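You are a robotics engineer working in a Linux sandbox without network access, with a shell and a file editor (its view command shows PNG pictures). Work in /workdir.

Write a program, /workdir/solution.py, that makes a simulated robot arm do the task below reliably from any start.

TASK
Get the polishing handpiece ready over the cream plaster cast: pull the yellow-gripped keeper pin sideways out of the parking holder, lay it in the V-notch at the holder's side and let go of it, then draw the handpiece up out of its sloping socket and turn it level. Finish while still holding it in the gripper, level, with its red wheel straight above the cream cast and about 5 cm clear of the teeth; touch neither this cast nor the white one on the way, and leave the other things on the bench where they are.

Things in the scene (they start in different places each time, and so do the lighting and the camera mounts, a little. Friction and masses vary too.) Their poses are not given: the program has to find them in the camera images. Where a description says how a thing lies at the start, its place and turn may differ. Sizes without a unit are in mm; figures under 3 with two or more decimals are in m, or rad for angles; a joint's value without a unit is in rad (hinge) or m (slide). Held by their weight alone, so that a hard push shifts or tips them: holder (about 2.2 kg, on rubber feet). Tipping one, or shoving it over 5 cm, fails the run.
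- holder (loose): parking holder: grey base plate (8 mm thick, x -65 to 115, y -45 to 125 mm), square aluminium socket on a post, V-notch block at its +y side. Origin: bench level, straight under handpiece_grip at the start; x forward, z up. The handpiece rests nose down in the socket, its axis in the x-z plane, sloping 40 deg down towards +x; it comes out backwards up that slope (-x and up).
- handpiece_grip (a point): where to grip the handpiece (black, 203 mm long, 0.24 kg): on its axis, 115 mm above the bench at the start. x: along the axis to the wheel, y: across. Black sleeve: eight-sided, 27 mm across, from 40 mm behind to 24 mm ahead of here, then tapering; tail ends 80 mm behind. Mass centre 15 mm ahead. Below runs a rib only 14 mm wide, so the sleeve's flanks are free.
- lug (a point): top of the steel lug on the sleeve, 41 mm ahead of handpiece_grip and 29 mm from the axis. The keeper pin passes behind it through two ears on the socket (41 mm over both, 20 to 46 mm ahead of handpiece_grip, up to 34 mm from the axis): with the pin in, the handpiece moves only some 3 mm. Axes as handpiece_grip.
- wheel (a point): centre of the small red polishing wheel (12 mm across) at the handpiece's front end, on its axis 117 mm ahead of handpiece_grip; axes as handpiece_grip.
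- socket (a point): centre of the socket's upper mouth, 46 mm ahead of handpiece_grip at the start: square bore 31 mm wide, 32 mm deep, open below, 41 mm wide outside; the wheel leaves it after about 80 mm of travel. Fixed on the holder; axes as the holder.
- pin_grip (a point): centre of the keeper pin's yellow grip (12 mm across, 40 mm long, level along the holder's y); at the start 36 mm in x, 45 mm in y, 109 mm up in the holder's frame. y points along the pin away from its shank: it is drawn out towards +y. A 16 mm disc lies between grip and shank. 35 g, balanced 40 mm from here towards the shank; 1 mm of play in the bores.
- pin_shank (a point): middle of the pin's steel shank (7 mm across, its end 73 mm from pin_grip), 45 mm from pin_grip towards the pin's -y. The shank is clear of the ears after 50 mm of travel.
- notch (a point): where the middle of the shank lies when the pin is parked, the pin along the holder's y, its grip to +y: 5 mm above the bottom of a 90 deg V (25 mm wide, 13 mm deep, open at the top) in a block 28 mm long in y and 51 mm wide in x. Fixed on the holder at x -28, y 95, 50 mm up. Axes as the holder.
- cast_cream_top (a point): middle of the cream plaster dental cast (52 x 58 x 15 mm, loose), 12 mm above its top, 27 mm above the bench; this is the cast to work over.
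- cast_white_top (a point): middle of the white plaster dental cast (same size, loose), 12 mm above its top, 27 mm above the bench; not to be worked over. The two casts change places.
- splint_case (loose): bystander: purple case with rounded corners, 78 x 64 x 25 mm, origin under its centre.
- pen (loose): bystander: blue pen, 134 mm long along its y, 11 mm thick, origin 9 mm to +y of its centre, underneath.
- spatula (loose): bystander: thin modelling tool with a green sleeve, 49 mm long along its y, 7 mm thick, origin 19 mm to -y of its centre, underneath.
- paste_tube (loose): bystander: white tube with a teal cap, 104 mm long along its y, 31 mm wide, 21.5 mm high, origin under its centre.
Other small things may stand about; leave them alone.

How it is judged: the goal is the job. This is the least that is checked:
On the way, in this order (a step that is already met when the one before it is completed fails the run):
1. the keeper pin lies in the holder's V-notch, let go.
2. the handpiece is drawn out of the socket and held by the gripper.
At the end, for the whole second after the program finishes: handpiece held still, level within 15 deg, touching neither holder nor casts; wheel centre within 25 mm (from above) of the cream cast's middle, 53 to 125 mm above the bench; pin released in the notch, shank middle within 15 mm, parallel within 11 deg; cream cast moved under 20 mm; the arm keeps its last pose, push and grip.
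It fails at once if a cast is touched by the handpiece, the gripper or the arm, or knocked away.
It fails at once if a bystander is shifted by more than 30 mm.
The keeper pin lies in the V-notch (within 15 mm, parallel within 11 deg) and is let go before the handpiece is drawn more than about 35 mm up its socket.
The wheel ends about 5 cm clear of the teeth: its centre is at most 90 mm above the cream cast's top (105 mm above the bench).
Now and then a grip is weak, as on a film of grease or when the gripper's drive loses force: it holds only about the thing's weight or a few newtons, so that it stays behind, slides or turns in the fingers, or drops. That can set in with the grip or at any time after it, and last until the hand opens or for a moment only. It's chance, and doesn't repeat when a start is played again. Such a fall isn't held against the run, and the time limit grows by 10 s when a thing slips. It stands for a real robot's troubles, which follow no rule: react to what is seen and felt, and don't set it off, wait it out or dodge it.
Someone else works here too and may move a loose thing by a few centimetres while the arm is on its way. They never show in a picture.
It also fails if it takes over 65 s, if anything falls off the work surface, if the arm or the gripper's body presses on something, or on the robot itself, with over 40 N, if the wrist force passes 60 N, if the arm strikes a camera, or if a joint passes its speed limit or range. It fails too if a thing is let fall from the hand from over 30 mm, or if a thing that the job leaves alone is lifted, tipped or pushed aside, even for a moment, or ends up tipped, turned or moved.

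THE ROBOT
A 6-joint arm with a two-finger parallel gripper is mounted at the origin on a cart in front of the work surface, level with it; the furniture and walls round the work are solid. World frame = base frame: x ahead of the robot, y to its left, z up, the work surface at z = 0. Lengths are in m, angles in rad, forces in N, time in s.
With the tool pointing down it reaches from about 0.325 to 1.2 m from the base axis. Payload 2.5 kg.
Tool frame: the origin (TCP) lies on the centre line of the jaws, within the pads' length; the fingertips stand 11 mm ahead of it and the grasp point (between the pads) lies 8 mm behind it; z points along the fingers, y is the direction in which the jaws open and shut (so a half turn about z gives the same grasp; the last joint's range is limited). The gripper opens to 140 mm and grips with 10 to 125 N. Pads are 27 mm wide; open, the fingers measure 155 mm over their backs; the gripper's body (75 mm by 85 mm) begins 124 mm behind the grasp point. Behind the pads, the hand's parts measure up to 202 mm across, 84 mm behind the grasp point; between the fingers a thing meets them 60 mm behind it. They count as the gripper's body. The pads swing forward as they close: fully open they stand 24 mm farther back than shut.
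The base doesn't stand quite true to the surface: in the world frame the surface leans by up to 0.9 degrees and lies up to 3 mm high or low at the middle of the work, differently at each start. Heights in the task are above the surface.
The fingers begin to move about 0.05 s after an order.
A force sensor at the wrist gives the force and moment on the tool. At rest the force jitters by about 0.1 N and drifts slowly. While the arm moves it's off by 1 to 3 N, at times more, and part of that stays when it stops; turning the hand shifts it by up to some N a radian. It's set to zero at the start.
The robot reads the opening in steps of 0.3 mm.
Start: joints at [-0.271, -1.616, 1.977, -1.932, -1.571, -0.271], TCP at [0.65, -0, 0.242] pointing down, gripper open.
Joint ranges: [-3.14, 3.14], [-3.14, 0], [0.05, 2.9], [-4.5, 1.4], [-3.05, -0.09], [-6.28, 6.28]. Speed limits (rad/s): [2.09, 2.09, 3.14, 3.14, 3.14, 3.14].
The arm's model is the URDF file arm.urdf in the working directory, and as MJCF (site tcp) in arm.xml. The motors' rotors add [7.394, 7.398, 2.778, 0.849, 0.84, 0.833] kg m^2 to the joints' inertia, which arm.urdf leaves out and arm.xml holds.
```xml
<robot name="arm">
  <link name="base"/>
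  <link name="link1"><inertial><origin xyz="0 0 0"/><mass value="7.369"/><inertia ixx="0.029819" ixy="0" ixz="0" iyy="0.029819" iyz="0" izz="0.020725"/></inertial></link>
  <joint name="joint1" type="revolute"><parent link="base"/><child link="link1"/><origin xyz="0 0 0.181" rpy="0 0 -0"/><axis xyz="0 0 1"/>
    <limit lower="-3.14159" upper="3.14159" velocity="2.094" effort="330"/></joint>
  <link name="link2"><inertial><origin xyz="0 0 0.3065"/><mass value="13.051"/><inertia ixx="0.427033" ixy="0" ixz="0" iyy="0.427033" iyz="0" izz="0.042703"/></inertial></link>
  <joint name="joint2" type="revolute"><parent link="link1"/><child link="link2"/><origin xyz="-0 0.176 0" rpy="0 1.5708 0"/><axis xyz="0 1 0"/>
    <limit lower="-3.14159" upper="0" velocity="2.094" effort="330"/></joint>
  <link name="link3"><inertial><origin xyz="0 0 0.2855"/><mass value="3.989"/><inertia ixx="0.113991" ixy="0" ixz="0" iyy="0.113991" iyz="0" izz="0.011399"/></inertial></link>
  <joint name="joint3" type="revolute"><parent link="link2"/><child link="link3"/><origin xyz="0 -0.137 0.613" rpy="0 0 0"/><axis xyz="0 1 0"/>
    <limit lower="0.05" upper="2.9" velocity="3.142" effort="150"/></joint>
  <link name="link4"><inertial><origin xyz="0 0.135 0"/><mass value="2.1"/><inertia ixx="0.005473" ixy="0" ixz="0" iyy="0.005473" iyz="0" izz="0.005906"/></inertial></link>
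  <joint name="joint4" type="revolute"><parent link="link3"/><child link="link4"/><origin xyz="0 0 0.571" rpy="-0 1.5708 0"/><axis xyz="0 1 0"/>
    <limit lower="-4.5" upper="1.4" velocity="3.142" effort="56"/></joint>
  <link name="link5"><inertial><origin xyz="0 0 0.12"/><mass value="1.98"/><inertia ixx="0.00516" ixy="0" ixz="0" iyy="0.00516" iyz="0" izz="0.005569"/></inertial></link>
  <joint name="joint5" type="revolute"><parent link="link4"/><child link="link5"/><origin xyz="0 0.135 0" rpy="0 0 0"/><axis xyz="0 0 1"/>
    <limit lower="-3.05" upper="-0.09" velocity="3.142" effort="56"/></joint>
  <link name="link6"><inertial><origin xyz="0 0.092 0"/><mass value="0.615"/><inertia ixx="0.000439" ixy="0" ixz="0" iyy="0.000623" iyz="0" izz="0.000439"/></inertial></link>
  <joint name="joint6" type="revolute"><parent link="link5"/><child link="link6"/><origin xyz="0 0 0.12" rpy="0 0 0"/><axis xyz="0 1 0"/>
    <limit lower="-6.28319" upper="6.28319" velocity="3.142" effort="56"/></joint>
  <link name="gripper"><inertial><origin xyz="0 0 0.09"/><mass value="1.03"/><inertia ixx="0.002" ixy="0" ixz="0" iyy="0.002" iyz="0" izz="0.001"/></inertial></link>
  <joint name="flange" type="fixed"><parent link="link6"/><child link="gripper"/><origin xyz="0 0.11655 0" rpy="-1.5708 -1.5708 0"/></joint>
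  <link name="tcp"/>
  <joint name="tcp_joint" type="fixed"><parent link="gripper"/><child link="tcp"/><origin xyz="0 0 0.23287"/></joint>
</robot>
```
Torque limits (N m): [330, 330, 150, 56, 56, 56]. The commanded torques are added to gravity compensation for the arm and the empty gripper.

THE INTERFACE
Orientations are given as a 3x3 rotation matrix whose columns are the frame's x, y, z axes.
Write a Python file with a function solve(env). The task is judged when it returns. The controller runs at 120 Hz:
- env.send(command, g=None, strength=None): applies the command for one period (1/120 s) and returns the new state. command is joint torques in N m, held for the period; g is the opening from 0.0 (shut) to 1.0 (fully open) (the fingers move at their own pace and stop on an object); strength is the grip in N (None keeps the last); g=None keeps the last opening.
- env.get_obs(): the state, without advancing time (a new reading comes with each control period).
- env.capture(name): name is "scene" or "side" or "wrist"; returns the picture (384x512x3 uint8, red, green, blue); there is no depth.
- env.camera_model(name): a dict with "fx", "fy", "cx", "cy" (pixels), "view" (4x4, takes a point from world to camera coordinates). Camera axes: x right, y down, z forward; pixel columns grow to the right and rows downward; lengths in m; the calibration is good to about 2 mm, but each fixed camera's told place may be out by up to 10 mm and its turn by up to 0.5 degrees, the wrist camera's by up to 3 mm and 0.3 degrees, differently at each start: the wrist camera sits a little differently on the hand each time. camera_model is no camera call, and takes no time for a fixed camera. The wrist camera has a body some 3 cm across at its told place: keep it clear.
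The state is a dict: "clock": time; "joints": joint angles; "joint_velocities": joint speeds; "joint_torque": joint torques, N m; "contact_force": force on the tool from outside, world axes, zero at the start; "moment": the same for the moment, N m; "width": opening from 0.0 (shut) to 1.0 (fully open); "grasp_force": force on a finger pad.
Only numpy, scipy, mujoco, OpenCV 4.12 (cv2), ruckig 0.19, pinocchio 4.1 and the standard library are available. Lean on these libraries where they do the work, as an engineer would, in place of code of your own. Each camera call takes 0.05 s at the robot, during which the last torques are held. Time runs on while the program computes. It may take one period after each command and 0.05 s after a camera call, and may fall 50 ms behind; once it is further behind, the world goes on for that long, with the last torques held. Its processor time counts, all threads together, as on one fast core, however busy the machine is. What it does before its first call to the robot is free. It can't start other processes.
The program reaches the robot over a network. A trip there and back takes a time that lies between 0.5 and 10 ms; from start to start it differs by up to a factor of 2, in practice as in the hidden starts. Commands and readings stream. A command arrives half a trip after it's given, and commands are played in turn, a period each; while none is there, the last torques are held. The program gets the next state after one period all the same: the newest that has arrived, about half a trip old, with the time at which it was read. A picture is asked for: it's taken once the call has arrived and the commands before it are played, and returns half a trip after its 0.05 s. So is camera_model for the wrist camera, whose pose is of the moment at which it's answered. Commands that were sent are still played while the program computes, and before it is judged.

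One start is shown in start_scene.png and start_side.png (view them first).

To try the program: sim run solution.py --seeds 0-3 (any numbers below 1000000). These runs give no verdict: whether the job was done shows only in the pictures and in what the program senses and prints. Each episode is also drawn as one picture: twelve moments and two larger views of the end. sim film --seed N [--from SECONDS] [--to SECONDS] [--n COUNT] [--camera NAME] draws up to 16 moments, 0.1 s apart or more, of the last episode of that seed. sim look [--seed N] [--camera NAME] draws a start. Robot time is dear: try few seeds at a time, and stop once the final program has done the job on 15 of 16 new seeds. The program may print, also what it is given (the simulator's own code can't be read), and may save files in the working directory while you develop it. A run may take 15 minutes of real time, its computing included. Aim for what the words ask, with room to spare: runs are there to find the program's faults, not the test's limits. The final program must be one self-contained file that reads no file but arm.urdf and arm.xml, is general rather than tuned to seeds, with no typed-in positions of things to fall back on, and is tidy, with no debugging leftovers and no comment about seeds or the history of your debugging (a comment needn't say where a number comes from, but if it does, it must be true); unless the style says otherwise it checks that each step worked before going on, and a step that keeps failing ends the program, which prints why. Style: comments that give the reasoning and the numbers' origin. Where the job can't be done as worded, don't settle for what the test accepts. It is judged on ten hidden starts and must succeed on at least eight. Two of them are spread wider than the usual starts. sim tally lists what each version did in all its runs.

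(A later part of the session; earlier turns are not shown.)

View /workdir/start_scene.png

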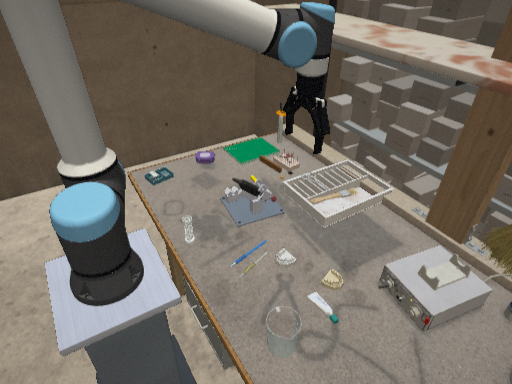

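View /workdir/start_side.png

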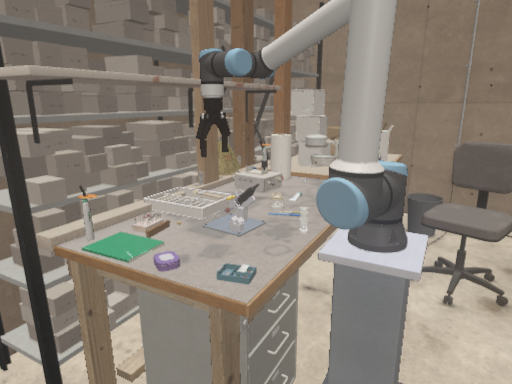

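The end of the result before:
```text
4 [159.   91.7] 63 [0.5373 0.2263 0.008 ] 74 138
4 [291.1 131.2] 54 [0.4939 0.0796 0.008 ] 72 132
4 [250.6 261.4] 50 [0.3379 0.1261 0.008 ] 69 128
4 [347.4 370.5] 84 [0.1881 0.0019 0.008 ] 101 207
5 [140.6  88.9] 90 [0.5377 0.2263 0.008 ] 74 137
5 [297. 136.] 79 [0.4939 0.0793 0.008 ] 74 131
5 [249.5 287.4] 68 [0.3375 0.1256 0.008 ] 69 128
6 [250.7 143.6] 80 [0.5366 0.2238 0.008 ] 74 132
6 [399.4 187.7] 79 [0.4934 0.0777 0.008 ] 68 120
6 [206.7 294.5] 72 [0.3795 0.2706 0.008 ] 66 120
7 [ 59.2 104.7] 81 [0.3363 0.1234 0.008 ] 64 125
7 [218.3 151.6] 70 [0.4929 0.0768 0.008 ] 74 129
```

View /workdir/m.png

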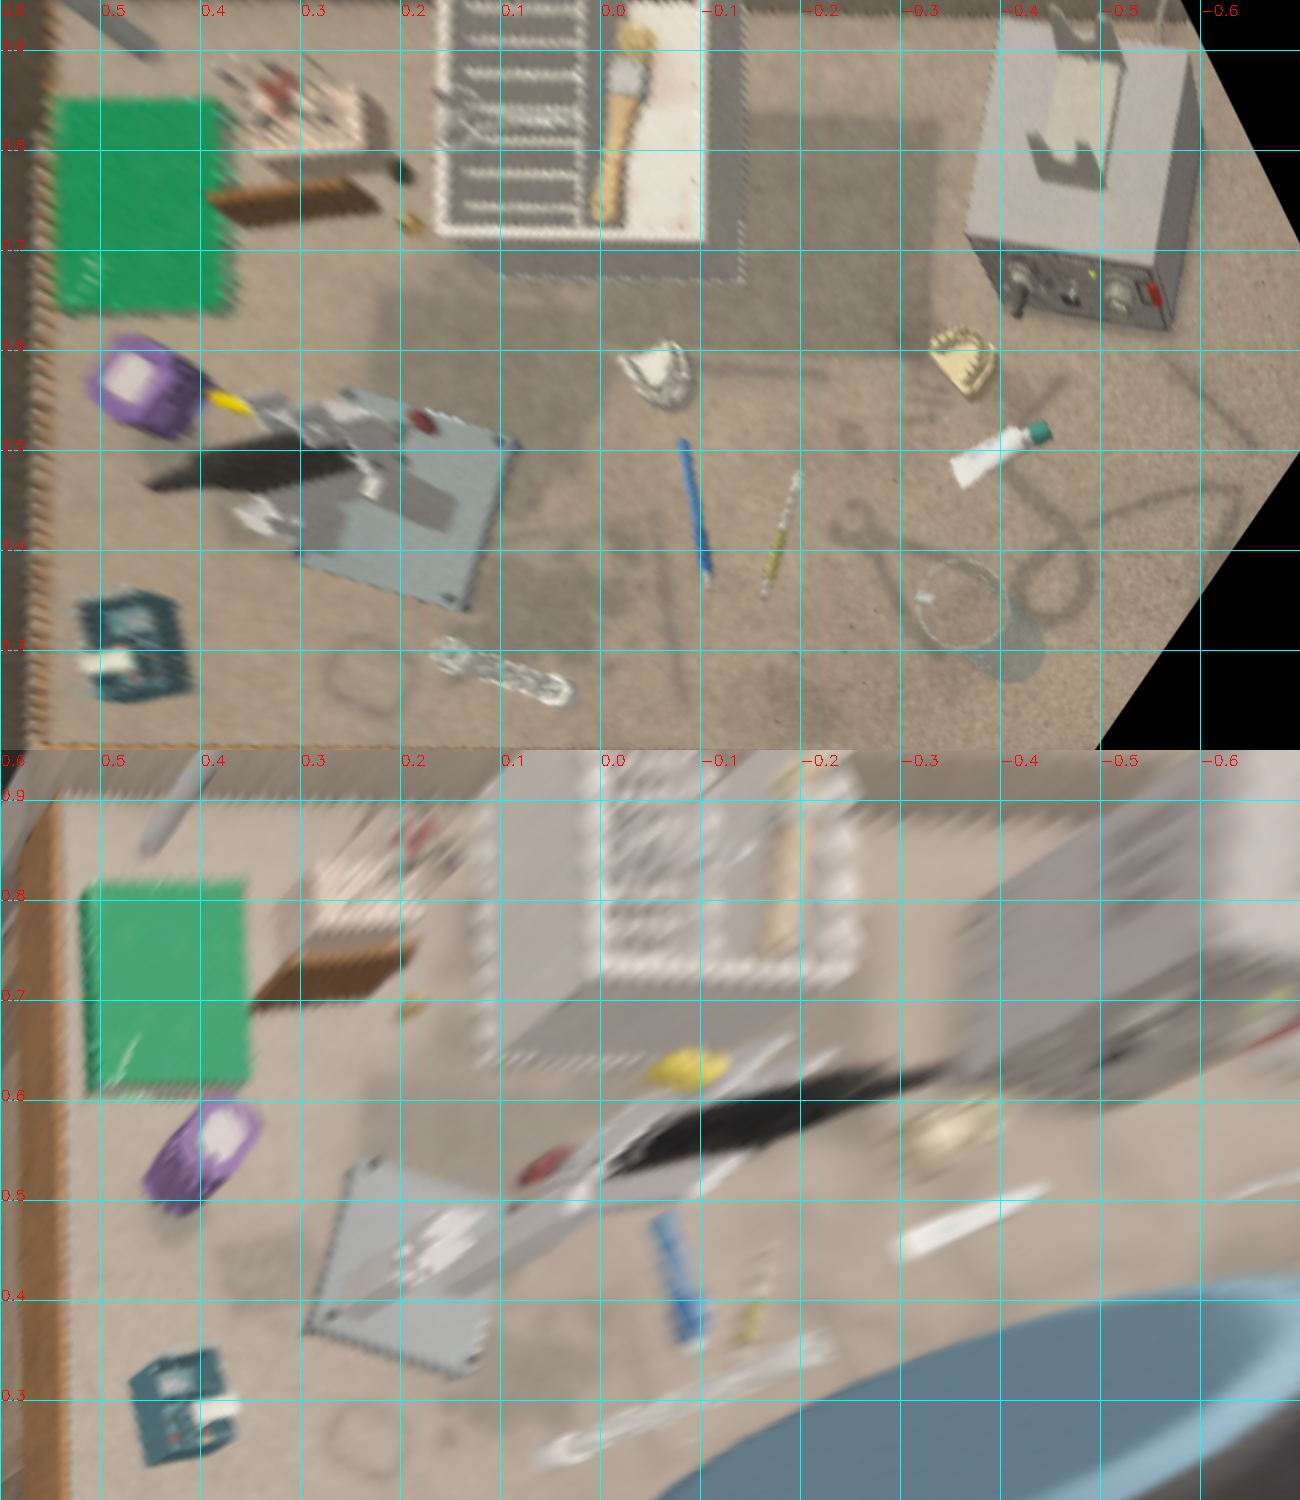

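```bash
cd /workdir; cat > dev/fit.py <<E
import pickle,glob,cv2,numpy as np
from scipy.optimize import least_squares
from scipy.spatial.transform import Rotation as Rot
np.set_printoptions(precision=2,suppress=True,linewidth=200)
out,log=pickle.load(open(sorted(glob.glob('dev/data/e*'))[-1],'rb'))
obs=[]
for i in (2,3,4,5,6,7):
    im=out[i][1]; c=out[i][2]; g=cv2.cvtColor(im,cv2.COLOR_RGB2GRAY)
    bg=cv2.morphologyEx(g,cv2.MORPH_CLOSE,cv2.getStructuringElement(2,(17,17)))
    m=(g<.72*bg).astype('u1'); n,l,st,ce=cv2.connectedComponentsWithStats(m)
    T=np.linalg.inv(c['view'])
    for k in range(1,n):
        x,y,w,h,a=st[k]
        if 30<a<130 and abs(w-h)<3 and a>.6*w*h:
            d=T[:3,:3]@[(ce[k][0]-c['cx'])/c['fx'],(ce[k][1]-c['cy'])/c['fy'],1]; P=(T[:3,3]+d*(.008-T[2,3])/d[2])
            for j,q in enumerate([(.537,.226),(.493,.079),(.338,.126),(.38,.27)]):
                if np.hypot(*(P[:2]-q))<.015: obs.append((c,j,ce[k],i))
    hsv=cv2.cvtColor(im,cv2.COLOR_RGB2HSV)
    if i>3:
      for j,m in ((4,cv2.inRange(hsv,(20,170,80),(35,255,255))),(5,cv2.inRange(hsv,(0,130,40),(5,255,255))|cv2.inRange(hsv,(170,130,40),(180,255,255)))):
        n,l,st,ce=cv2.connectedComponentsWithStats(m); k=1+st[1:,4].argmax(); print(i,j,st[k],np.median(hsv[l==k],0),np.median(im[l==k],0))
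        if st[k,1]>0: obs.append((c,j,ce[k],i))
def res(x,pr=True):
    a,b=.16+x[13]*0,.15+x[14]*0
    M=np.array([[.105,.115,.009],[.105,-.035,.009],[-.055,-.035,.009],[-.055,.115,.009],[.036,.045,.109],[.0896,0,.0398]])
    M[4]+=x[15:18];M[5]+=x[18:21]; M[:4,:2]+=(M[:4,:2]-[.025,.04])*x[13:15]
    W=Rot.from_rotvec(x[3:6]).apply(M)+x[:3]; r=[]
    for c,j,uv,i in obs:
        X=Rot.from_rotvec(x[9:12]).apply(c['view'][:3,:3]@W[j]+c['view'][:3,3])+x[6:9]
        n=X[:2]/X[2]; n=n*(1+x[21]*n@n)
        r+=list((n*c['fx']*(1+x[12])+[c['cx'],c['cy']]-uv)/.3)
    return np.r_[r,x[6:9]/.002,x[9:12]/.004,x[12]/.01,x[13:15]/.03,x[15:21]/.01,x[21]/K]
for K in (1e-6,.1):
  x=np.zeros(22);x[:6]=[.4,.14,0,0,0,-.3]; s=least_squares(res,x,x_scale=.01); print(s.cost,s.x*1e3)
  print(np.sqrt(np.diag(np.linalg.inv(s.jac.T@s.jac)))*1e3)
  for o,r in zip(obs,s.fun[:2*len(obs)].reshape(-1,2)): print(o[3],o[1],o[2],r*.3)
E
python dev/fit.py
```

```text
4 4 [169 176  45  23 573] [ 25. 255. 194.] [194. 161.   0.]
4 5 [249 129  18  16 189] [  3. 155.  91.] [91. 36. 37.]
5 4 [147 192  57  30 901] [ 25. 255. 195.] [195. 162.   0.]
5 5 [247 133  22  19 269] [  3. 154.  92.] [92. 37. 38.]
6 4 [287 258  54  28 843] [ 25. 255. 183.] [183. 152.   0.]
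6 5 [359 190  21  16 250] [178. 156.  88.] [88.  34.5 35.5]
7 4 [ 127    0   28   62 1035] [ 25. 255. 188.] [188. 156.   0.]
7 5 [203 104  17  21 251] [  3. 155.  91.] [91. 37. 38.]
3.9514400296872276 [ 404.62  142.1     6.67    4.31   -1.35 -289.01    0.56    0.5     0.12   -0.71   -5.02   -1.91   -0.33    1.79    0.12    1.13    0.36    1.46    2.3    -0.15   -1.96    0.  ]
[ 0.43  0.2   3.74  5.43 13.97  1.43  0.67  0.91  1.96  1.59  1.62  0.82  6.69  6.71  1.7   1.98  0.61  1.49  0.94  0.3   1.22  0.  ]
2 1 [205.5 300.5] [-0.27 -0.  ]
3 1 [ 31.07 218.54] [0.19 0.15]
4 0 [159.06  91.62] [-0.06 -0.11]
4 1 [290.89 131.07] [0.06 0.02]
4 2 [250.6 261.4] [0.02 0.02]
4 4 [190.94 187.08] [ 0.03 -0.2 ]
4 5 [257.54 135.78] [ 0.02 -0.2 ]
5 0 [140.54  88.96] [0.07 0.02]
5 1 [297.14 135.86] [-0.14 -0.03]
5 2 [249.63 287.5 ] [-0.2   0.07]
5 4 [174.93 206.4 ] [0.08 0.  ]
5 5 [257.42 141.46] [0.13 0.1 ]
6 0 [250.6  143.73] [-0.07 -0.04]
6 1 [399.5 187.7] [0.09 0.07]
6 3 [206.67 294.5 ] [0.08 0.04]
6 4 [313.59 271.5 ] [-0.11  0.17]
6 5 [369.25 197.46] [ 0.04 -0.09]
7 2 [ 59.   104.62] [0.1  0.16]
7 1 [218.39 151.5 ] [0.08 0.03]
7 5 [211.55 114.33] [-0.18 -0.18]
2.863329991115113 [ 404.6   142.13    5.43    7.08   -1.07 -289.21    0.1     0.36    0.08   -1.62   -3.83   -1.82    0.64    1.92    0.73    1.13    0.56    2.12    2.35   -0.02   -1.29   11.51]
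[ 0.43  0.2   3.83  5.76 13.87  1.43  0.74  0.92  1.96  1.71  1.81  0.82  6.72  6.64  1.75  1.97  0.63  1.55  0.94  0.32  1.31  7.88]
2 1 [205.5 300.5] [-0.11 -0.08]
3 1 [ 31.07 218.54] [0.04 0.16]
4 0 [159.06  91.62] [-0.   -0.08]
4 1 [290.89 131.07] [0.12 0.12]
4 2 [250.6 261.4] [ 0.12 -0.01]
4 4 [190.94 187.08] [ 0.09 -0.17]
4 5 [257.54 135.78] [ 0.04 -0.15]
5 0 [140.54  88.96] [0.07 0.  ]
5 1 [297.14 135.86] [-0.18  0.02]
5 2 [249.63 287.5 ] [-0.16 -0.06]
5 4 [174.93 206.4 ] [ 0.05 -0.05]
5 5 [257.42 141.46] [0.06 0.1 ]
6 0 [250.6  143.73] [-0.09 -0.01]
6 1 [399.5 187.7] [0.04 0.02]
6 3 [206.67 294.5 ] [0.04 0.05]
6 4 [313.59 271.5 ] [-0.12  0.19]
6 5 [369.25 197.46] [ 0.04 -0.1 ]
7 2 [ 59.   104.62] [-0.02  0.05]
7 1 [218.39 151.5 ] [0.16 0.09]
7 5 [211.55 114.33] [-0.13 -0.13]
```

```bash
cd /workdir; cat > dev/col.py <<E
import pickle,glob,cv2,numpy as np
np.set_printoptions(precision=2,suppress=True,linewidth=200)
out,log=pickle.load(open(sorted(glob.glob('dev/data/e*'))[0],'rb'))
def proj(c,P):
    X=P@c['view'][:3,:3].T+c['view'][:3,3]; return np.stack([c['fx']*X[...,0]/X[...,2]+c['cx'],c['fy']*X[...,1]/X[...,2]+c['cy']],-1)
xs=np.arange(.85,.25,-.002); ys=np.arange(.4,-.6,-.002)
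P=np.stack([*np.meshgrid(xs,ys,indexing='ij'),np.zeros((len(xs),len(ys)))+.01],-1)
r=[]
for f,c in [(cv2.imread(f'pics/look_{i}.png')[...,::-1],out[0][2]) for i in range(2,15)]+[(out[i][1],out[i][2]) for i in (0,3,2)]:
    uv=proj(c,P).astype('f4'); im=cv2.remap(f.copy(),uv[...,0],uv[...,1],1).astype('f4')
    b=np.median(im[im.min(2)>30],0); n=cv2.GaussianBlur(im,(0,0),1.5)/b
    lum=n[...,1]; yel=np.log((n[...,1]+.01)/(n[...,2]+.01))
    m=((lum>1.08)&(yel>.09)).astype('u1'); m=cv2.morphologyEx(m,cv2.MORPH_CLOSE,np.ones((3,3)))
    k,l,st,ce=cv2.connectedComponentsWithStats(m); print(b)
    for j in range(1,k):
        if st[j,4]>100: print('  ',ce[j],st[j],np.median(n[l==j],0),np.median(yel[l==j]))
    im[m>0]=im[m>0]*[1,0,1]; r.append(im[...,::-1].astype('u1'))
cv2.imwrite('m.png',np.vstack([np.hstack(r[i:i+4]) for i in (0,4,8,12)]))
E
python dev/col.py
```

View /workdir/m.png

```text
[153. 139. 113.]
   [237.23   4.49] [229   0  18  12 171] [1.23 1.16 0.94] 0.21179928
   [225.79  57.19] [216  29  22  58 568] [1.3  1.21 1.04] 0.15376846
   [317.76 112.77] [302  99  29  28 473] [1.29 1.28 1.13] 0.122188084
   [ 23.79 135.  ] [  9 129  32  15 270] [1.28 1.23 0.38] 1.2259051
[154. 142. 121.]
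   [210.32  43.49] [201  16  21  58 476] [1.31 1.22 1.06] 0.14468536
   [ 28.2 102.9] [ 18  98  21  12 134] [1.24 1.17 0.35] 1.2007155
   [323.83 122.88] [312 111  26  23 385] [1.36 1.36 1.22] 0.105874665
[152. 139. 121.]
   [254.35   4.7 ] [247   0  17  13 156] [1.23 1.17 0.96] 0.20431659
   [239.79  56.29] [229  30  23  55 464] [1.29 1.2  1.03] 0.153855
   [ 49.27 109.16] [ 37 106  26   7 147] [1.16 1.15 0.32] 1.2525525
   [259.22 181.99] [247 170  23  28 327] [1.33 1.33 1.19] 0.11655151
[145. 139. 132.]
   [212.54  47.49] [202  19  23  60 639] [1.28 1.19 1.04] 0.14339483
   [ 71.68 100.42] [ 58  93  30  18 270] [1.32 1.25 0.65] 0.68262684
   [225.34 158.03] [210 142  29  30 482] [1.27 1.25 1.1 ] 0.12008959
[146. 140. 136.]
   [244.8   13.15] [237   5  17  18 196] [1.2  1.16 0.95] 0.19649276
   [235.32  66.88] [226  39  21  58 622] [1.28 1.2  1.03] 0.1565896
   [358.74 148.72] [346 136  27  30 497] [1.23 1.21 1.04] 0.15009706
   [ 88.93 163.29] [ 76 157  28  15 271] [1.28 1.26 0.66] 0.65305233
[134. 127. 117.]
   [238.23   3.43] [231   0  17  10 115] [1.2  1.14 0.94] 0.20609722
   [227.55  56.88] [219  28  18  59 554] [1.28 1.19 1.05] 0.14121997
   [156.93 137.62] [145 134  24   9 163] [1.36 1.23 0.32] 1.370098
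   [320.67 182.36] [307 170  27  25 391] [1.29 1.28 1.14] 0.11186208
[147. 140. 129.]
   [231.36   9.58] [224   3  17  15 170] [1.2  1.14 0.97] 0.1697728
   [222.    64.17] [213  37  20  57 511] [1.28 1.19 1.04] 0.13314283
   [ 92.9  154.21] [ 80 148  28  13 233] [1.3  1.26 0.57] 0.7818419
   [288.15 191.28] [277 180  25  24 431] [1.23 1.19 1.05] 0.11529594
[158. 154. 135.]
   [236.28  14.4 ] [229   8  17  15 178] [1.23 1.17 0.97] 0.18389013
   [225.46  65.99] [216  40  22  56 534] [1.29 1.2  1.03] 0.15356702
   [  4.56 146.7 ] [  0 138  14  14 108] [1.36 1.28 0.76] 0.5757742
   [281.72 157.03] [267 144  29  28 504] [1.28 1.25 1.11] 0.11650318
[145. 136. 130.]
   [221.99  45.42] [212  17  23  60 662] [1.29 1.21 1.04] 0.15414186
   [ 30.04 153.58] [ 15 148  33  12 262] [1.33 1.22 0.65] 0.6468575
   [408.34 188.08] [394 175  30  26 479] [1.26 1.25 1.1 ] 0.1247463
[157. 139. 115.]
   [231.32   3.72] [223   0  17  10 138] [1.18 1.13 0.95] 0.1744878
   [219.02  54.17] [209  27  22  57 509] [1.29 1.2  1.05] 0.13618912
   [317.72 122.33] [305 108  28  29 528] [1.19 1.19 1.07] 0.105370656
   [131.61 123.51] [119 118  26  13 199] [1.29 1.28 0.39] 1.1526481
[131. 119. 102.]
   [248.23   2.91] [240   0  17   9 109] [1.2  1.13 0.94] 0.19265325
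   [235.7   51.74] [226  25  22  56 488] [1.34 1.24 1.08] 0.14536695
   [ 17.58 125.5 ] [  7 120  22  15 191] [1.25 1.22 0.57] 0.76277727
   [350.59 182.92] [339 171  28  21 340] [1.38 1.35 1.22] 0.11025278
[150. 143. 132.]
   [225.27  41.01] [215  12  22  59 547] [1.29 1.2  1.06] 0.13037762
   [336.34 108.55] [322  98  28  25 424] [1.35 1.34 1.2 ] 0.107308954
[124. 119. 109.]
   [215.92  41.08] [204  13  26  60 664] [1.31 1.21 1.04] 0.15846449
   [  6.22 141.1 ] [  0 134  16  15 132] [1.4  1.25 0.53] 0.86308026
   [350.35 162.88] [336 150  32  30 615] [1.31 1.28 1.13] 0.12240349
[154. 143. 123.]
   [211.16  34.35] [203   5  18  60 480] [1.31 1.21 1.07] 0.13606343
   [382.79 134.4 ] [371 123  22  27 307] [1.38 1.36 1.23] 0.098895654
   [ 24.05 155.52] [ 15 150  20  13 170] [1.26 1.2  0.53] 0.8070787
[120. 106.  91.]
   [226.36  75.86] [220  61  13  30 258] [1.42 1.33 1.14] 0.15358017
   [384.88 135.5 ] [369 123  30  29 596] [1.34 1.34 1.2 ] 0.11378451
   [290.3 229. ] [286 218  10  24 112] [1.06 1.1  0.85] 0.24312721
[112. 100.  86.]
   [242.12  63.32] [233  32  21  65 600] [1.4  1.31 1.12] 0.16085692
```

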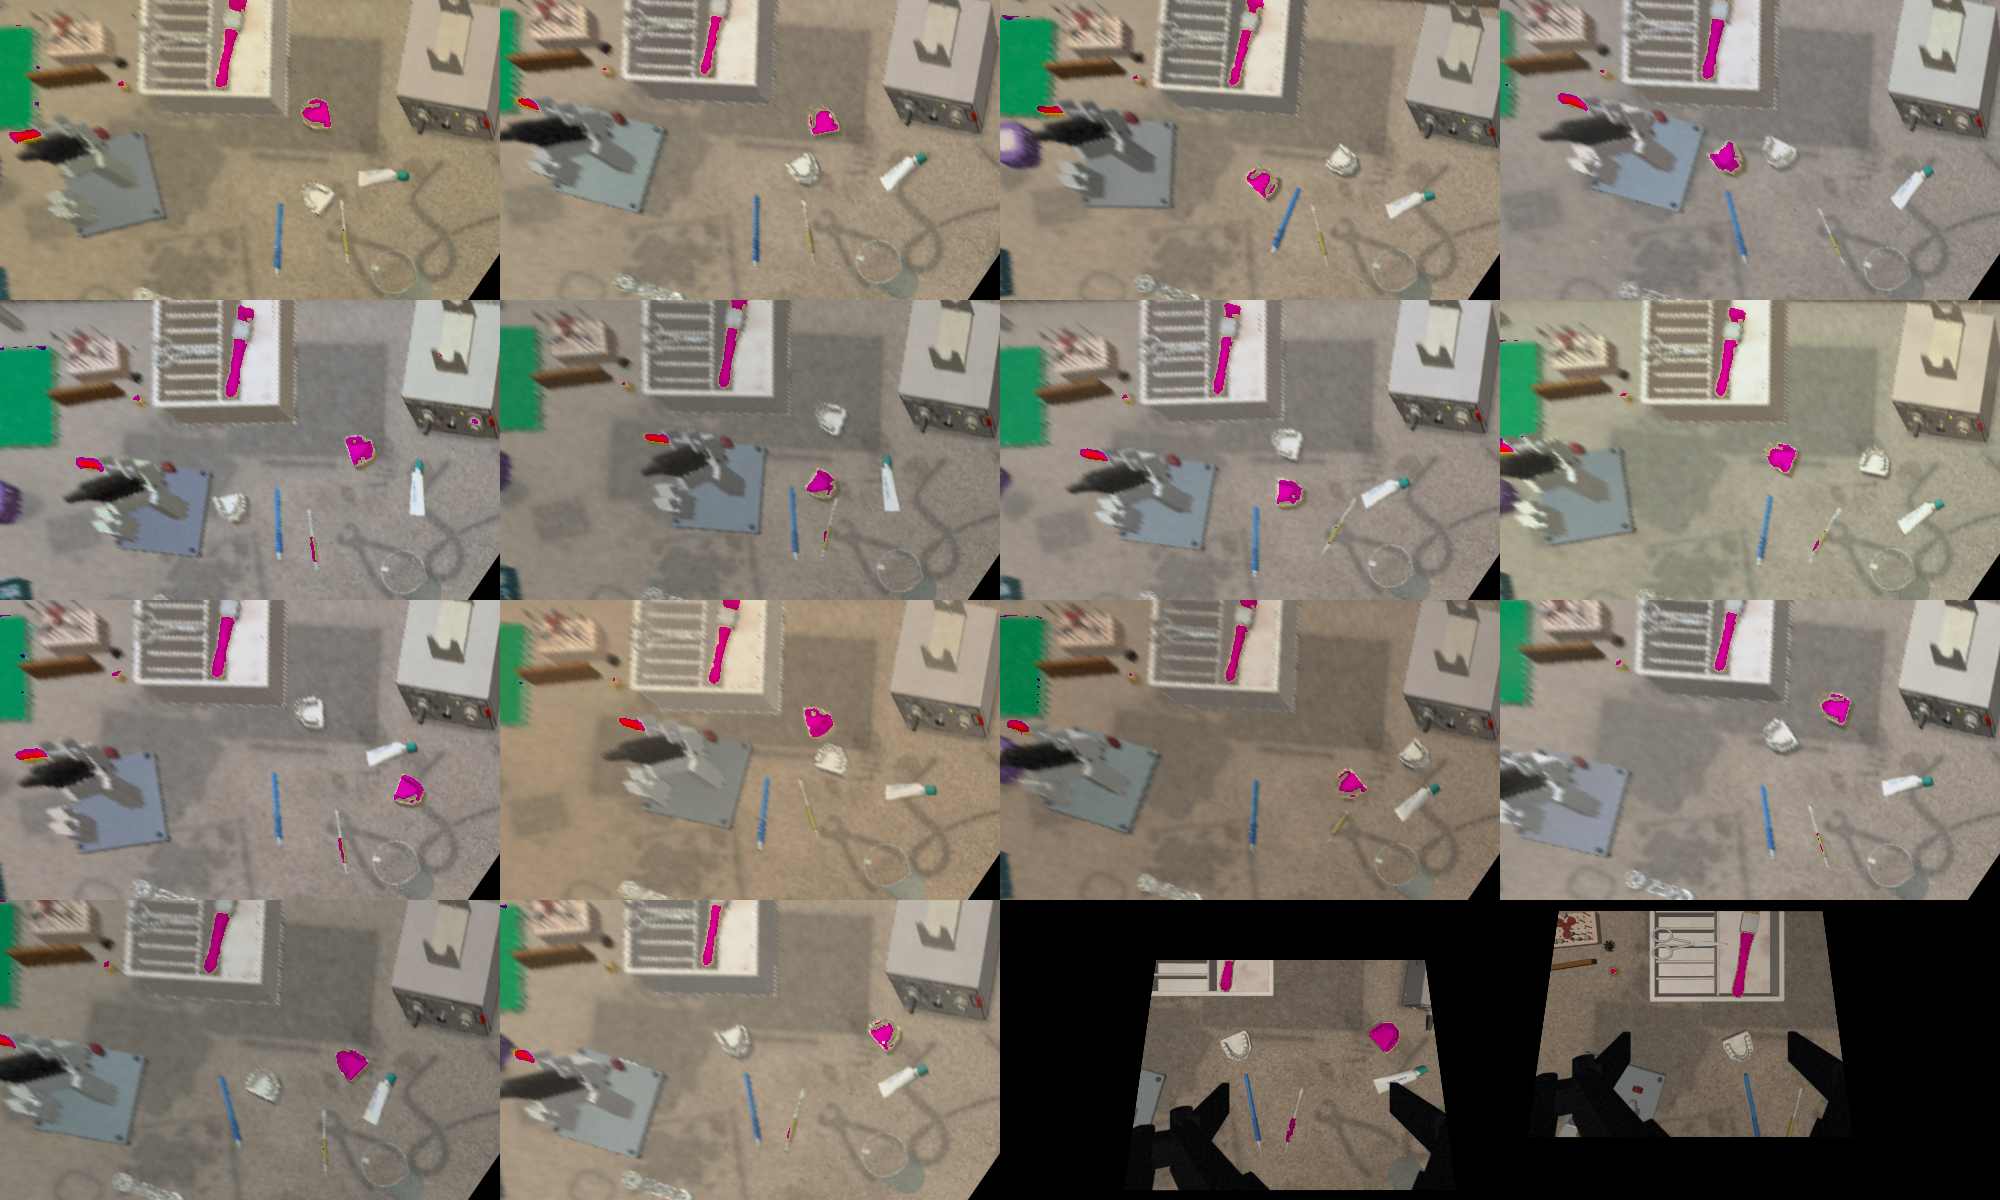

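```bash
cd /workdir; cat > solution.py <<'E'
"""Park the keeper pin, draw the polishing handpiece and hold it level over the cream cast."""
import itertools

import cv2
import mujoco
import numpy as np
import ruckig
from scipy.optimize import least_squares
from scipy.spatial.transform import Rotation

cv2.setNumThreads(1)

DT = 1 / 120
X, Y, Z = np.eye(3)
STROKE = 0.140

SLOPE = np.radians(40)
AXIS = np.array([np.cos(SLOPE), 0, -np.sin(SLOPE)])
SLEEVE = np.array([0, 0, 0.115])
WHEEL_AHEAD = 0.117
WHEEL = SLEEVE + WHEEL_AHEAD * AXIS
PIN_HOME = np.array([0.036, 0.045, 0.109])
PIN_PARKED = np.array([-0.028, 0.140, 0.050])
SCREWS = np.array([[x, y, 0.009] for x in (-0.055, 0.105) for y in (-0.035, 0.115)])
LEAN = np.radians(12)


class Failure(Exception):
    pass


def unit(v):
    return v / np.linalg.norm(v)


def turn(rotvec):
    return Rotation.from_rotvec(rotvec).as_matrix()


def level(heading):
    return np.array([np.cos(heading), np.sin(heading), 0])


def frame(ahead, lean=0.0):
    x = unit(ahead)
    y = unit(np.cross(x, Z))
    return np.column_stack([x, y, np.cross(x, y)]) @ turn(lean * Y)


class Arm:
    BANDWIDTH = 22.0

    def __init__(self, env):
        self.env = env
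        self.model = mujoco.MjModel.from_xml_path("arm.xml")
        self.model.opt.gravity[:] = 0
        self.data = mujoco.MjData(self.model)
        self.mass = np.zeros((6, 6))
        self.state = env.get_obs()
        self.q = np.array(self.state["joints"])
        self.v = np.zeros(6)
        self.p, self.R = self.forward(self.q)
        self.bias = np.zeros(6)
        self.force = np.zeros(3)
        self.opening, self.strength = 1.0, 40.0

    @property
    def gap(self):
        return self.state["width"] * STROKE

    def forward(self, q):
        self.data.qpos[:] = q
        mujoco.mj_kinematics(self.model, self.data)
        return self.data.site_xpos[0].copy(), self.data.site_xmat[0].reshape(3, 3).copy()

    def inverse(self, p, R):
        q, jac = self.q + self.v * DT, np.zeros((6, 6))
        for _ in range(2):
            at, facing = self.forward(q)
            mujoco.mj_comPos(self.model, self.data)
            mujoco.mj_jacSite(self.model, self.data, jac[:3], jac[3:], 0)
            q = q + np.linalg.solve(jac, np.r_[p - at, 0.5 * np.cross(facing.T, R.T).sum(0)])
        return q

    def send(self, torque):
        self.state = self.env.send(torque, self.opening, self.strength)
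        self.force += 0.25 * (self.state["contact_force"] - self.force)

    def track(self, p, R, integrate=True):
        q = self.inverse(p, R)
        v = (q - self.q) / DT
        a = np.clip((v - self.v) / DT, -15, 15)
        self.data.qpos[:], self.data.qvel[:] = q, v
        mujoco.mj_forward(self.model, self.data)
        mujoco.mj_fullM(self.model, self.data, self.mass)
        w = self.BANDWIDTH
        error = self.q - self.state["joints"]
        if integrate:
            self.bias += self.mass @ error * 0.2 * w ** 3 * DT
        wanted = a + w * w * error + 1.7 * w * (self.v - self.state["joint_velocities"])
        self.p, self.R, self.q, self.v = p, R, q, v
        self.send(self.mass @ wanted + self.data.qfrc_bias + self.bias)

    def hold(self, seconds):
        for _ in range(round(seconds / DT)):
            self.track(self.p, self.R)

    def give_way(self, zero, axes, deadband):
        push = np.array([a @ (self.force - zero) for a in axes])
        push -= np.clip(push, -deadband, deadband)
        return np.clip(0.0012 * push, -0.02, 0.02) @ np.array(axes) * DT

    def move(self, p, R=None, speed=0.45, limit=None, soft=(), until=None):
        p0, R0, zero = self.p, self.R, self.force.copy()
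        shift = p - p0
        spin = np.zeros(3) if R is None else Rotation.from_matrix(R @ R0.T).as_rotvec()
        length, angle = max(np.linalg.norm(shift), 1e-4), max(np.linalg.norm(spin), 1e-4)
        otg, now, out = ruckig.Ruckig(1, DT), ruckig.InputParameter(1), ruckig.OutputParameter(1)
        now.current_position, now.target_position = [0.0], [1.0]
        now.max_velocity = [min(speed / length, 1.5 / angle)]
        now.max_acceleration = [min(1.5 / length, 5.0 / angle)]
        now.max_jerk = [12 * now.max_acceleration[0]]
        offset, arrived, result = np.zeros(3), True, ruckig.Result.Working
        while result == ruckig.Result.Working:
            result = otg.update(now, out)
            out.pass_to_input(now)
            s = out.new_position[0]
            if soft:
                offset += self.give_way(zero, soft, 2.0)
            self.track(p0 + s * shift + offset, turn(s * spin) @ R0, integrate=not soft)
            blocked = limit and (zero - self.force) @ shift / length > limit
            if arrived and (blocked or (until and until())):
                arrived = False
                now.control_interface = ruckig.ControlInterface.Velocity
                now.max_acceleration = [2 * now.max_acceleration[0]]
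                now.max_jerk = [6 * now.max_jerk[0]]
        return arrived

    def set_gap(self, gap):
        self.opening = gap / STROKE

    def open(self, gap):
        self.set_gap(gap)
        for _ in range(180):
            self.track(self.p, self.R)
            if abs(self.gap - gap) < 0.002:
                break

    def close(self, strength):
        self.hold(0.1)
        zero, gaps = self.force.copy(), []
        self.opening, self.strength = 0.0, strength
        while len(gaps) < 36 or (gaps[-30] - gaps[-1] > 0.0005 and len(gaps) < 240):
            self.track(self.p + self.give_way(zero, [self.R[:, 1]], 0.5), self.R, integrate=False)
            gaps.append(self.gap)
        return self.gap

    def picture(self, name):
        self.hold(0.15)
        self.send(self.bias)
        pose = self.forward(self.state["joints"])
        return self.env.capture(name), pose


class View:
    def __init__(self, image, lens, centre, R):
        self.image, self.lens, self.centre, self.R = image, lens, centre, R

    def project(self, points):
        local = (points - self.centre) @ self.R
        return local[..., :2] / local[..., 2:] * self.lens[:2] + self.lens[2:]

    def ray(self, pixel):
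        return self.R @ np.r_[(pixel - self.lens[2:]) / self.lens[:2], 1]

    def on_plane(self, pixel, point, normal=Z):
        ray = self.ray(pixel)
        return self.centre + ray * ((point - self.centre) @ normal) / (ray @ normal)

    def pixels_per_metre(self, point):
        return self.lens[0] / ((point - self.centre) @ self.R[:, 2])


def told_camera(env, name):
    model = env.camera_model(name)
    pose = np.linalg.inv(model["view"])
    return np.array([model[k] for k in ("fx", "fy", "cx", "cy")]), pose[:3, 3], pose[:3, :3]


class Blob:
    def __init__(self, pixels):
        self.pixels, self.area, self.centre = pixels, len(pixels), pixels.mean(0)
        spread, axes = np.linalg.eigh(np.cov(pixels.T))
        self.width, self.length = np.sqrt(12 * np.maximum(spread, 1e-3))
        self.along = axes[:, 1]


def blobs(mask, smallest, largest=np.inf):
    count, labels, stats, _ = cv2.connectedComponentsWithStats(mask.astype(np.uint8))
    found = []
    for k in range(1, count):
        x, y, w, h, area = stats[k]
        if smallest <= area <= largest:
            rows, columns = np.nonzero(labels[y:y + h, x:x + w] == k)
            found.append(Blob(np.column_stack([columns + x, rows + y]).astype(float)))
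    return sorted(found, key=lambda b: -b.area)


def yellow_blobs(view, smallest):
    hsv = cv2.cvtColor(view.image, cv2.COLOR_RGB2HSV)
    return blobs(cv2.inRange(hsv, (20, 160, 70), (34, 255, 255)), smallest)


def red_blobs(view, smallest):
    r, g, b = cv2.split(cv2.GaussianBlur(view.image.astype(np.float32), (3, 3), 0.6))
    return blobs((r > 1.7 * g) & (r > 1.6 * b) & (r > 35) & (g < 1.35 * b + 3), smallest)


def screw_pixels(view, height):
    size = 0.010 * view.lens[0] / (view.centre[2] - height)
    grey = cv2.cvtColor(view.image, cv2.COLOR_RGB2GRAY)
    side = int(1.7 * size) | 1
    around = cv2.morphologyEx(grey, cv2.MORPH_CLOSE, np.ones((side, side), np.uint8))
    return [b.centre for b in blobs((grey < 0.72 * around) & (around > 50), 0.3 * size ** 2, 1.3 * size ** 2)
            if b.length < 1.45 * b.width and b.area > 0.9 * b.width * b.length]


CELL = 0.002


def cream_casts(view, middle, reach, height):
    steps = np.arange(-reach, reach, CELL)
    grid = np.stack(np.broadcast_arrays(middle[0] + steps[None], middle[1] + steps[:, None], height), -1)
    top = cv2.remap(view.image, view.project(grid).astype(np.float32), None, cv2.INTER_LINEAR)
    bench = np.median(top[top.min(2) > 40], 0)
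    _, g, b = cv2.split(cv2.GaussianBlur(top.astype(np.float32), (0, 0), 1.5) / bench + 0.01)
    mask = cv2.morphologyEx(((g > 1.0) & (g > 1.07 * b) & (g < 1.4 * b)).astype(np.uint8), cv2.MORPH_CLOSE, np.ones((5, 5)))
    found = [c for c in blobs(mask, 0.0011 / CELL ** 2, 0.004 / CELL ** 2)
             if c.length < 1.6 * c.width and c.area > 0.7 * c.width * c.length]
    return [np.r_[middle[:2] - reach + CELL * c.centre, height] for c in found]


class Survey:
    LOOSE = np.array([0.1, 0.1, 0.003, 0.008, 0.008, 0.5] + [0.002] * 3 + [0.004] * 3 + [0.005])

    def __init__(self, arm):
        self.arm = arm
        self.lens, centre, R = told_camera(arm.env, "wrist")
        p, hand = arm.forward(arm.state["joints"])
        self.mount = hand.T @ (centre - p), hand.T @ R
        self.x, self.cov = np.zeros(13), np.diag(self.LOOSE ** 2)
        self.known = False

    def holder(self, x=None):
        x = self.x if x is None else x
        return x[:3], turn([x[3], x[4], 0]) @ turn(x[5] * Z)

    def world(self, point):
        origin, R = self.holder()
        return origin + point @ R.T

    def local(self, point):
        origin, R = self.holder()
        return (point - origin) @ R

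    def direction(self, v):
        return self.holder()[1] @ v

    def view(self, image, pose, x=None):
        x = self.x if x is None else x
        p, hand = pose
        lens = self.lens * [1 + x[12], 1 + x[12], 1, 1]
        return View(image, lens, p + hand @ (self.mount[0] + x[6:9]), hand @ turn(x[9:12]) @ self.mount[1])

    def look(self):
        return self.view(*self.arm.picture("wrist"))

    def look_fixed(self, name):
        return View(self.arm.picture(name)[0], *told_camera(self.arm.env, name))

    def match(self, view):
        plate = (self.x[2] + SCREWS[0, 2]) * Z
        pixels = screw_pixels(view, plate[2])
        seen = [complex(*view.on_plane(u, plate)[:2]) for u in pixels]
        wheels = [complex(*view.on_plane(b.centre, (self.x[2] + WHEEL[2]) * Z)[:2]) for b in red_blobs(view, 30)]
        model = SCREWS[:, 0] + 1j * SCREWS[:, 1]
        best, best_score = None, 0
        for (a, b), (i, j) in itertools.product(itertools.combinations(seen, 2), itertools.permutations(range(4), 2)):
            ratio = (b - a) / (model[j] - model[i])
            if abs(abs(ratio) - 1) > 0.035:
                continue
            origin = a - ratio * model[i]
            yaw = self.x[5] + np.angle(ratio * np.exp(-1j * self.x[5]))
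            miss = abs((origin + ratio * model)[:, None] - np.array(seen))
            pairs = [(k, pixels[row.argmin()]) for k, row in enumerate(miss) if row.min() < 0.005]
            wheel = any(abs(origin + ratio * WHEEL[0] - w) < 0.012 for w in wheels)
            moved = abs(origin - complex(*self.x[:2])) / 0.09 + abs(yaw - self.x[5]) / 1.5
            if self.known:
                score = len(pairs) + wheel - moved if moved < 1 else 0
            else:
                score = len(pairs) if wheel else 0
            if score > best_score:
                best, best_score = (origin, yaw, pairs), score
        return best

    def update(self):
        image, pose = self.arm.picture("wrist")
        found = self.match(self.view(image, pose))
        if found is None:
            return None
        origin, yaw, pairs = found
        points, pixels = SCREWS[[k for k, _ in pairs]], np.array([u for _, u in pairs])
        start = self.x.copy()
        start[[0, 1, 5]] = origin.real, origin.imag, yaw
        for slack in (0.003, 1.0):
            cov = self.cov.copy()
            cov[[0, 1, 5], [0, 1, 5]] += (slack * self.LOOSE[[0, 1, 5]]) ** 2
            weight = np.linalg.inv(np.linalg.cholesky(cov))
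            prior = self.x if self.known else start

            def residuals(x):
                at, R = self.holder(x)
                miss = self.view(image, pose, x).project(at + points @ R.T) - pixels
                return np.r_[miss.ravel() / 0.3, weight @ (x - prior)]

            fit = least_squares(residuals, start, method="lm", x_scale=self.LOOSE, xtol=1e-4, ftol=1e-4)
            if fit.cost < 12:
                self.x, self.cov, self.known = fit.x, np.linalg.inv(fit.jac.T @ fit.jac), True
                print("upd", round(self.arm.state["clock"], 2), len(pairs), slack, round(fit.cost, 1), (fit.x * 1e3).round(1))
                return self.view(image, pose)
        print("upd failed", fit.cost)
        return None


def solve(env):
    np.set_printoptions(suppress=True, linewidth=200, precision=4)
    arm = Arm(env)
    sv = Survey(arm)
    print(sv.mount[0], sv.mount[1][:, 2])
    scene = sv.look_fixed("scene")
    sv.look_fixed("side")
    pin = scene.on_plane(yellow_blobs(scene, 8)[0].centre, PIN_HOME[2] * Z)
    cast = cream_casts(scene, np.array([0.6, -0.1]), 0.45, 0.012)
    print(pin, cast)
    cast = cast[0]
    arm.move(np.r_[pin[:2] - [0.04, 0.0], 0.25], frame(X))
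    sv.update()
    for k in range(2):
        R = frame(sv.direction(-Y))
        arm.set_gap(0.045)
        arm.move(sv.world(PIN_HOME + [0, 0.002, 0.06]), R)
        sv.update()
    print(arm.move(sv.world(PIN_HOME + [0, 0.002, 0.0]), frame(sv.direction(-Y)), speed=0.1, limit=8))
    sv.update()
    print("gap", arm.close(40), arm.state["grasp_force"])
    sv.look()
    p0 = arm.p
    print(arm.move(arm.p + sv.direction(Y) * 0.062, speed=0.08, limit=15, soft=(sv.direction(X), Z)))
    sv.update()
    goal = p0 + sv.direction(PIN_PARKED - PIN_HOME)
    arm.move(goal + [0, 0, 0.059])
    arm.move(goal + [0, 0, 0.025])
    sv.update()
    print(arm.move(goal - [0, 0, 0.004], speed=0.03, limit=2.5), arm.p - goal)
    sv.look()
    arm.open(0.035)
    sv.look()
    arm.move(arm.p + [0, 0, 0.15])
    sv.update()
    arm.set_gap(0.06)
    for k in range(2):
        R = frame(sv.direction(AXIS), LEAN)
        arm.move(sv.world(SLEEVE) - 0.08 * R[:, 2], R)
        sv.update()
    print(arm.move(sv.world(SLEEVE) + 0.005 * R[:, 2], speed=0.1, limit=8))
    sv.update()
    print("gap", arm.close(60), arm.state["grasp_force"])
    sv.look()
    print(arm.move(arm.p - sv.direction(AXIS) * 0.02, speed=0.08, limit=15, soft=(R[:, 1], sv.direction(np.cross(AXIS, Y)))))
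    sv.look()
    print(arm.move(arm.p - sv.direction(AXIS) * 0.09, speed=0.08, limit=15, soft=(R[:, 1], sv.direction(np.cross(AXIS, Y)))))
    sv.look()
    sv.look_fixed("scene")
    arm.move(sv.world(np.array([-0.02, 0, 0.2])), frame(sv.direction(X), LEAN))
    sv.look()
    h = unit((cast - sv.world(SLEEVE)) * [1, 1, 0])
    R = frame(h, LEAN)
    arm.move(np.r_[(cast - 0.117 * h + 0.07 * R[:, 1])[:2], 0.18], R)
    v = sv.look()
    c = cream_casts(v, cast, 0.2, 0.012)
    print(c)
    cast = c[0] if c else cast
    arm.move(np.r_[(cast - 0.117 * h)[:2], 0.18], R)
    sv.look()
    arm.move(np.r_[(cast - 0.117 * h)[:2], 0.12], R)
    sv.look()
    sv.look_fixed("scene")
    arm.hold(0.3)
E
cat > dev/rec.py <<'E'
import pickle, time, numpy as np, os
ns={'__name__':'sol'}; exec(compile(open('/workdir/solution.py').read(),'solution.py','exec'),ns)
if os.path.exists('/workdir/dev/patch.py'): exec(open('/workdir/dev/patch.py').read(),ns)
class Rec:
    def __init__(s,env): s.e=env; s.log=[]; s.pics=[]; s.cams={}; s.o=env.get_obs()
    def get_obs(s): return s.e.get_obs()
    def send(s,c,g=None,strength=None):
        f=ns.get('FAULT')
        if f: g,strength=f(s,g,strength)
        o=s.o=s.e.send(c,g,strength); s.log.append(np.r_[o['clock'],o['joints'],o['contact_force'],o['moment'],o['width'],o['grasp_force'],g]); return o
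    def capture(s,n):
        im=s.e.capture(n); s.pics.append((n,s.o['clock'],im,np.array(s.o['joints']))); return im
    def camera_model(s,n):
        c=s.e.camera_model(n); s.cams.setdefault(n,(c,np.array(s.o['joints']))); return c
def solve(env):
    r=Rec(env)
    try: ns['solve'](r)
    finally:
        name='/workdir/dev/data/r%d.pkl'%(time.time_ns()//10**6%10**9); print(name)
        pickle.dump((r.pics,r.cams,np.array(r.log)),open(name,'wb'))
E
cat > dev/sheet.py <<'E'
import sys,pickle,glob,cv2,os,numpy as np
f=sys.argv[1] if len(sys.argv)>1 and sys.argv[1]!='-' else max(glob.glob('dev/data/r*'),key=os.path.getmtime)
pics,cams,log=pickle.load(open(f,'rb'))
idx=eval(sys.argv[2]) if len(sys.argv)>2 else range(len(pics))
ims=[]
for i in idx:
    if i>=len(pics): break
    im=pics[i][2][...,::-1].copy(); cv2.putText(im,'%d %.1f'%(i,pics[i][1]),(5,20),0,.7,(0,255,0),2); ims.append(im)
while len(ims)%4: ims.append(ims[0]*0)
cv2.imwrite('m.png',np.vstack([np.hstack(ims[i:i+4]) for i in range(0,len(ims),4)]))
E
sim run dev/rec.py --seeds 1; python dev/sheet.py - 'range(2,30)'
```

View /workdir/m.png

```text
seed 1: stopped at 2.53 s: the arm or the gripper's body pressed on something with over 40 N (2.53 s)
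  peaks (forces smoothed over 0.04 s; joint_speed as a share of its limit): {'wrist_N': 74.26, 'joint_speed': 1.03}
  printed:
    [ 0.0716 -0.0152 -0.2144] [-0.2125 -0.0013  0.9772]
    [0.5253 0.2027 0.109 ] [array([ 0.6602, -0.2166,  0.012 ])]
    /workdir/dev/data/r215949388.pkl
seed 1 drawn, picture: /workdir/pics/film_3_1.png
1 run
```

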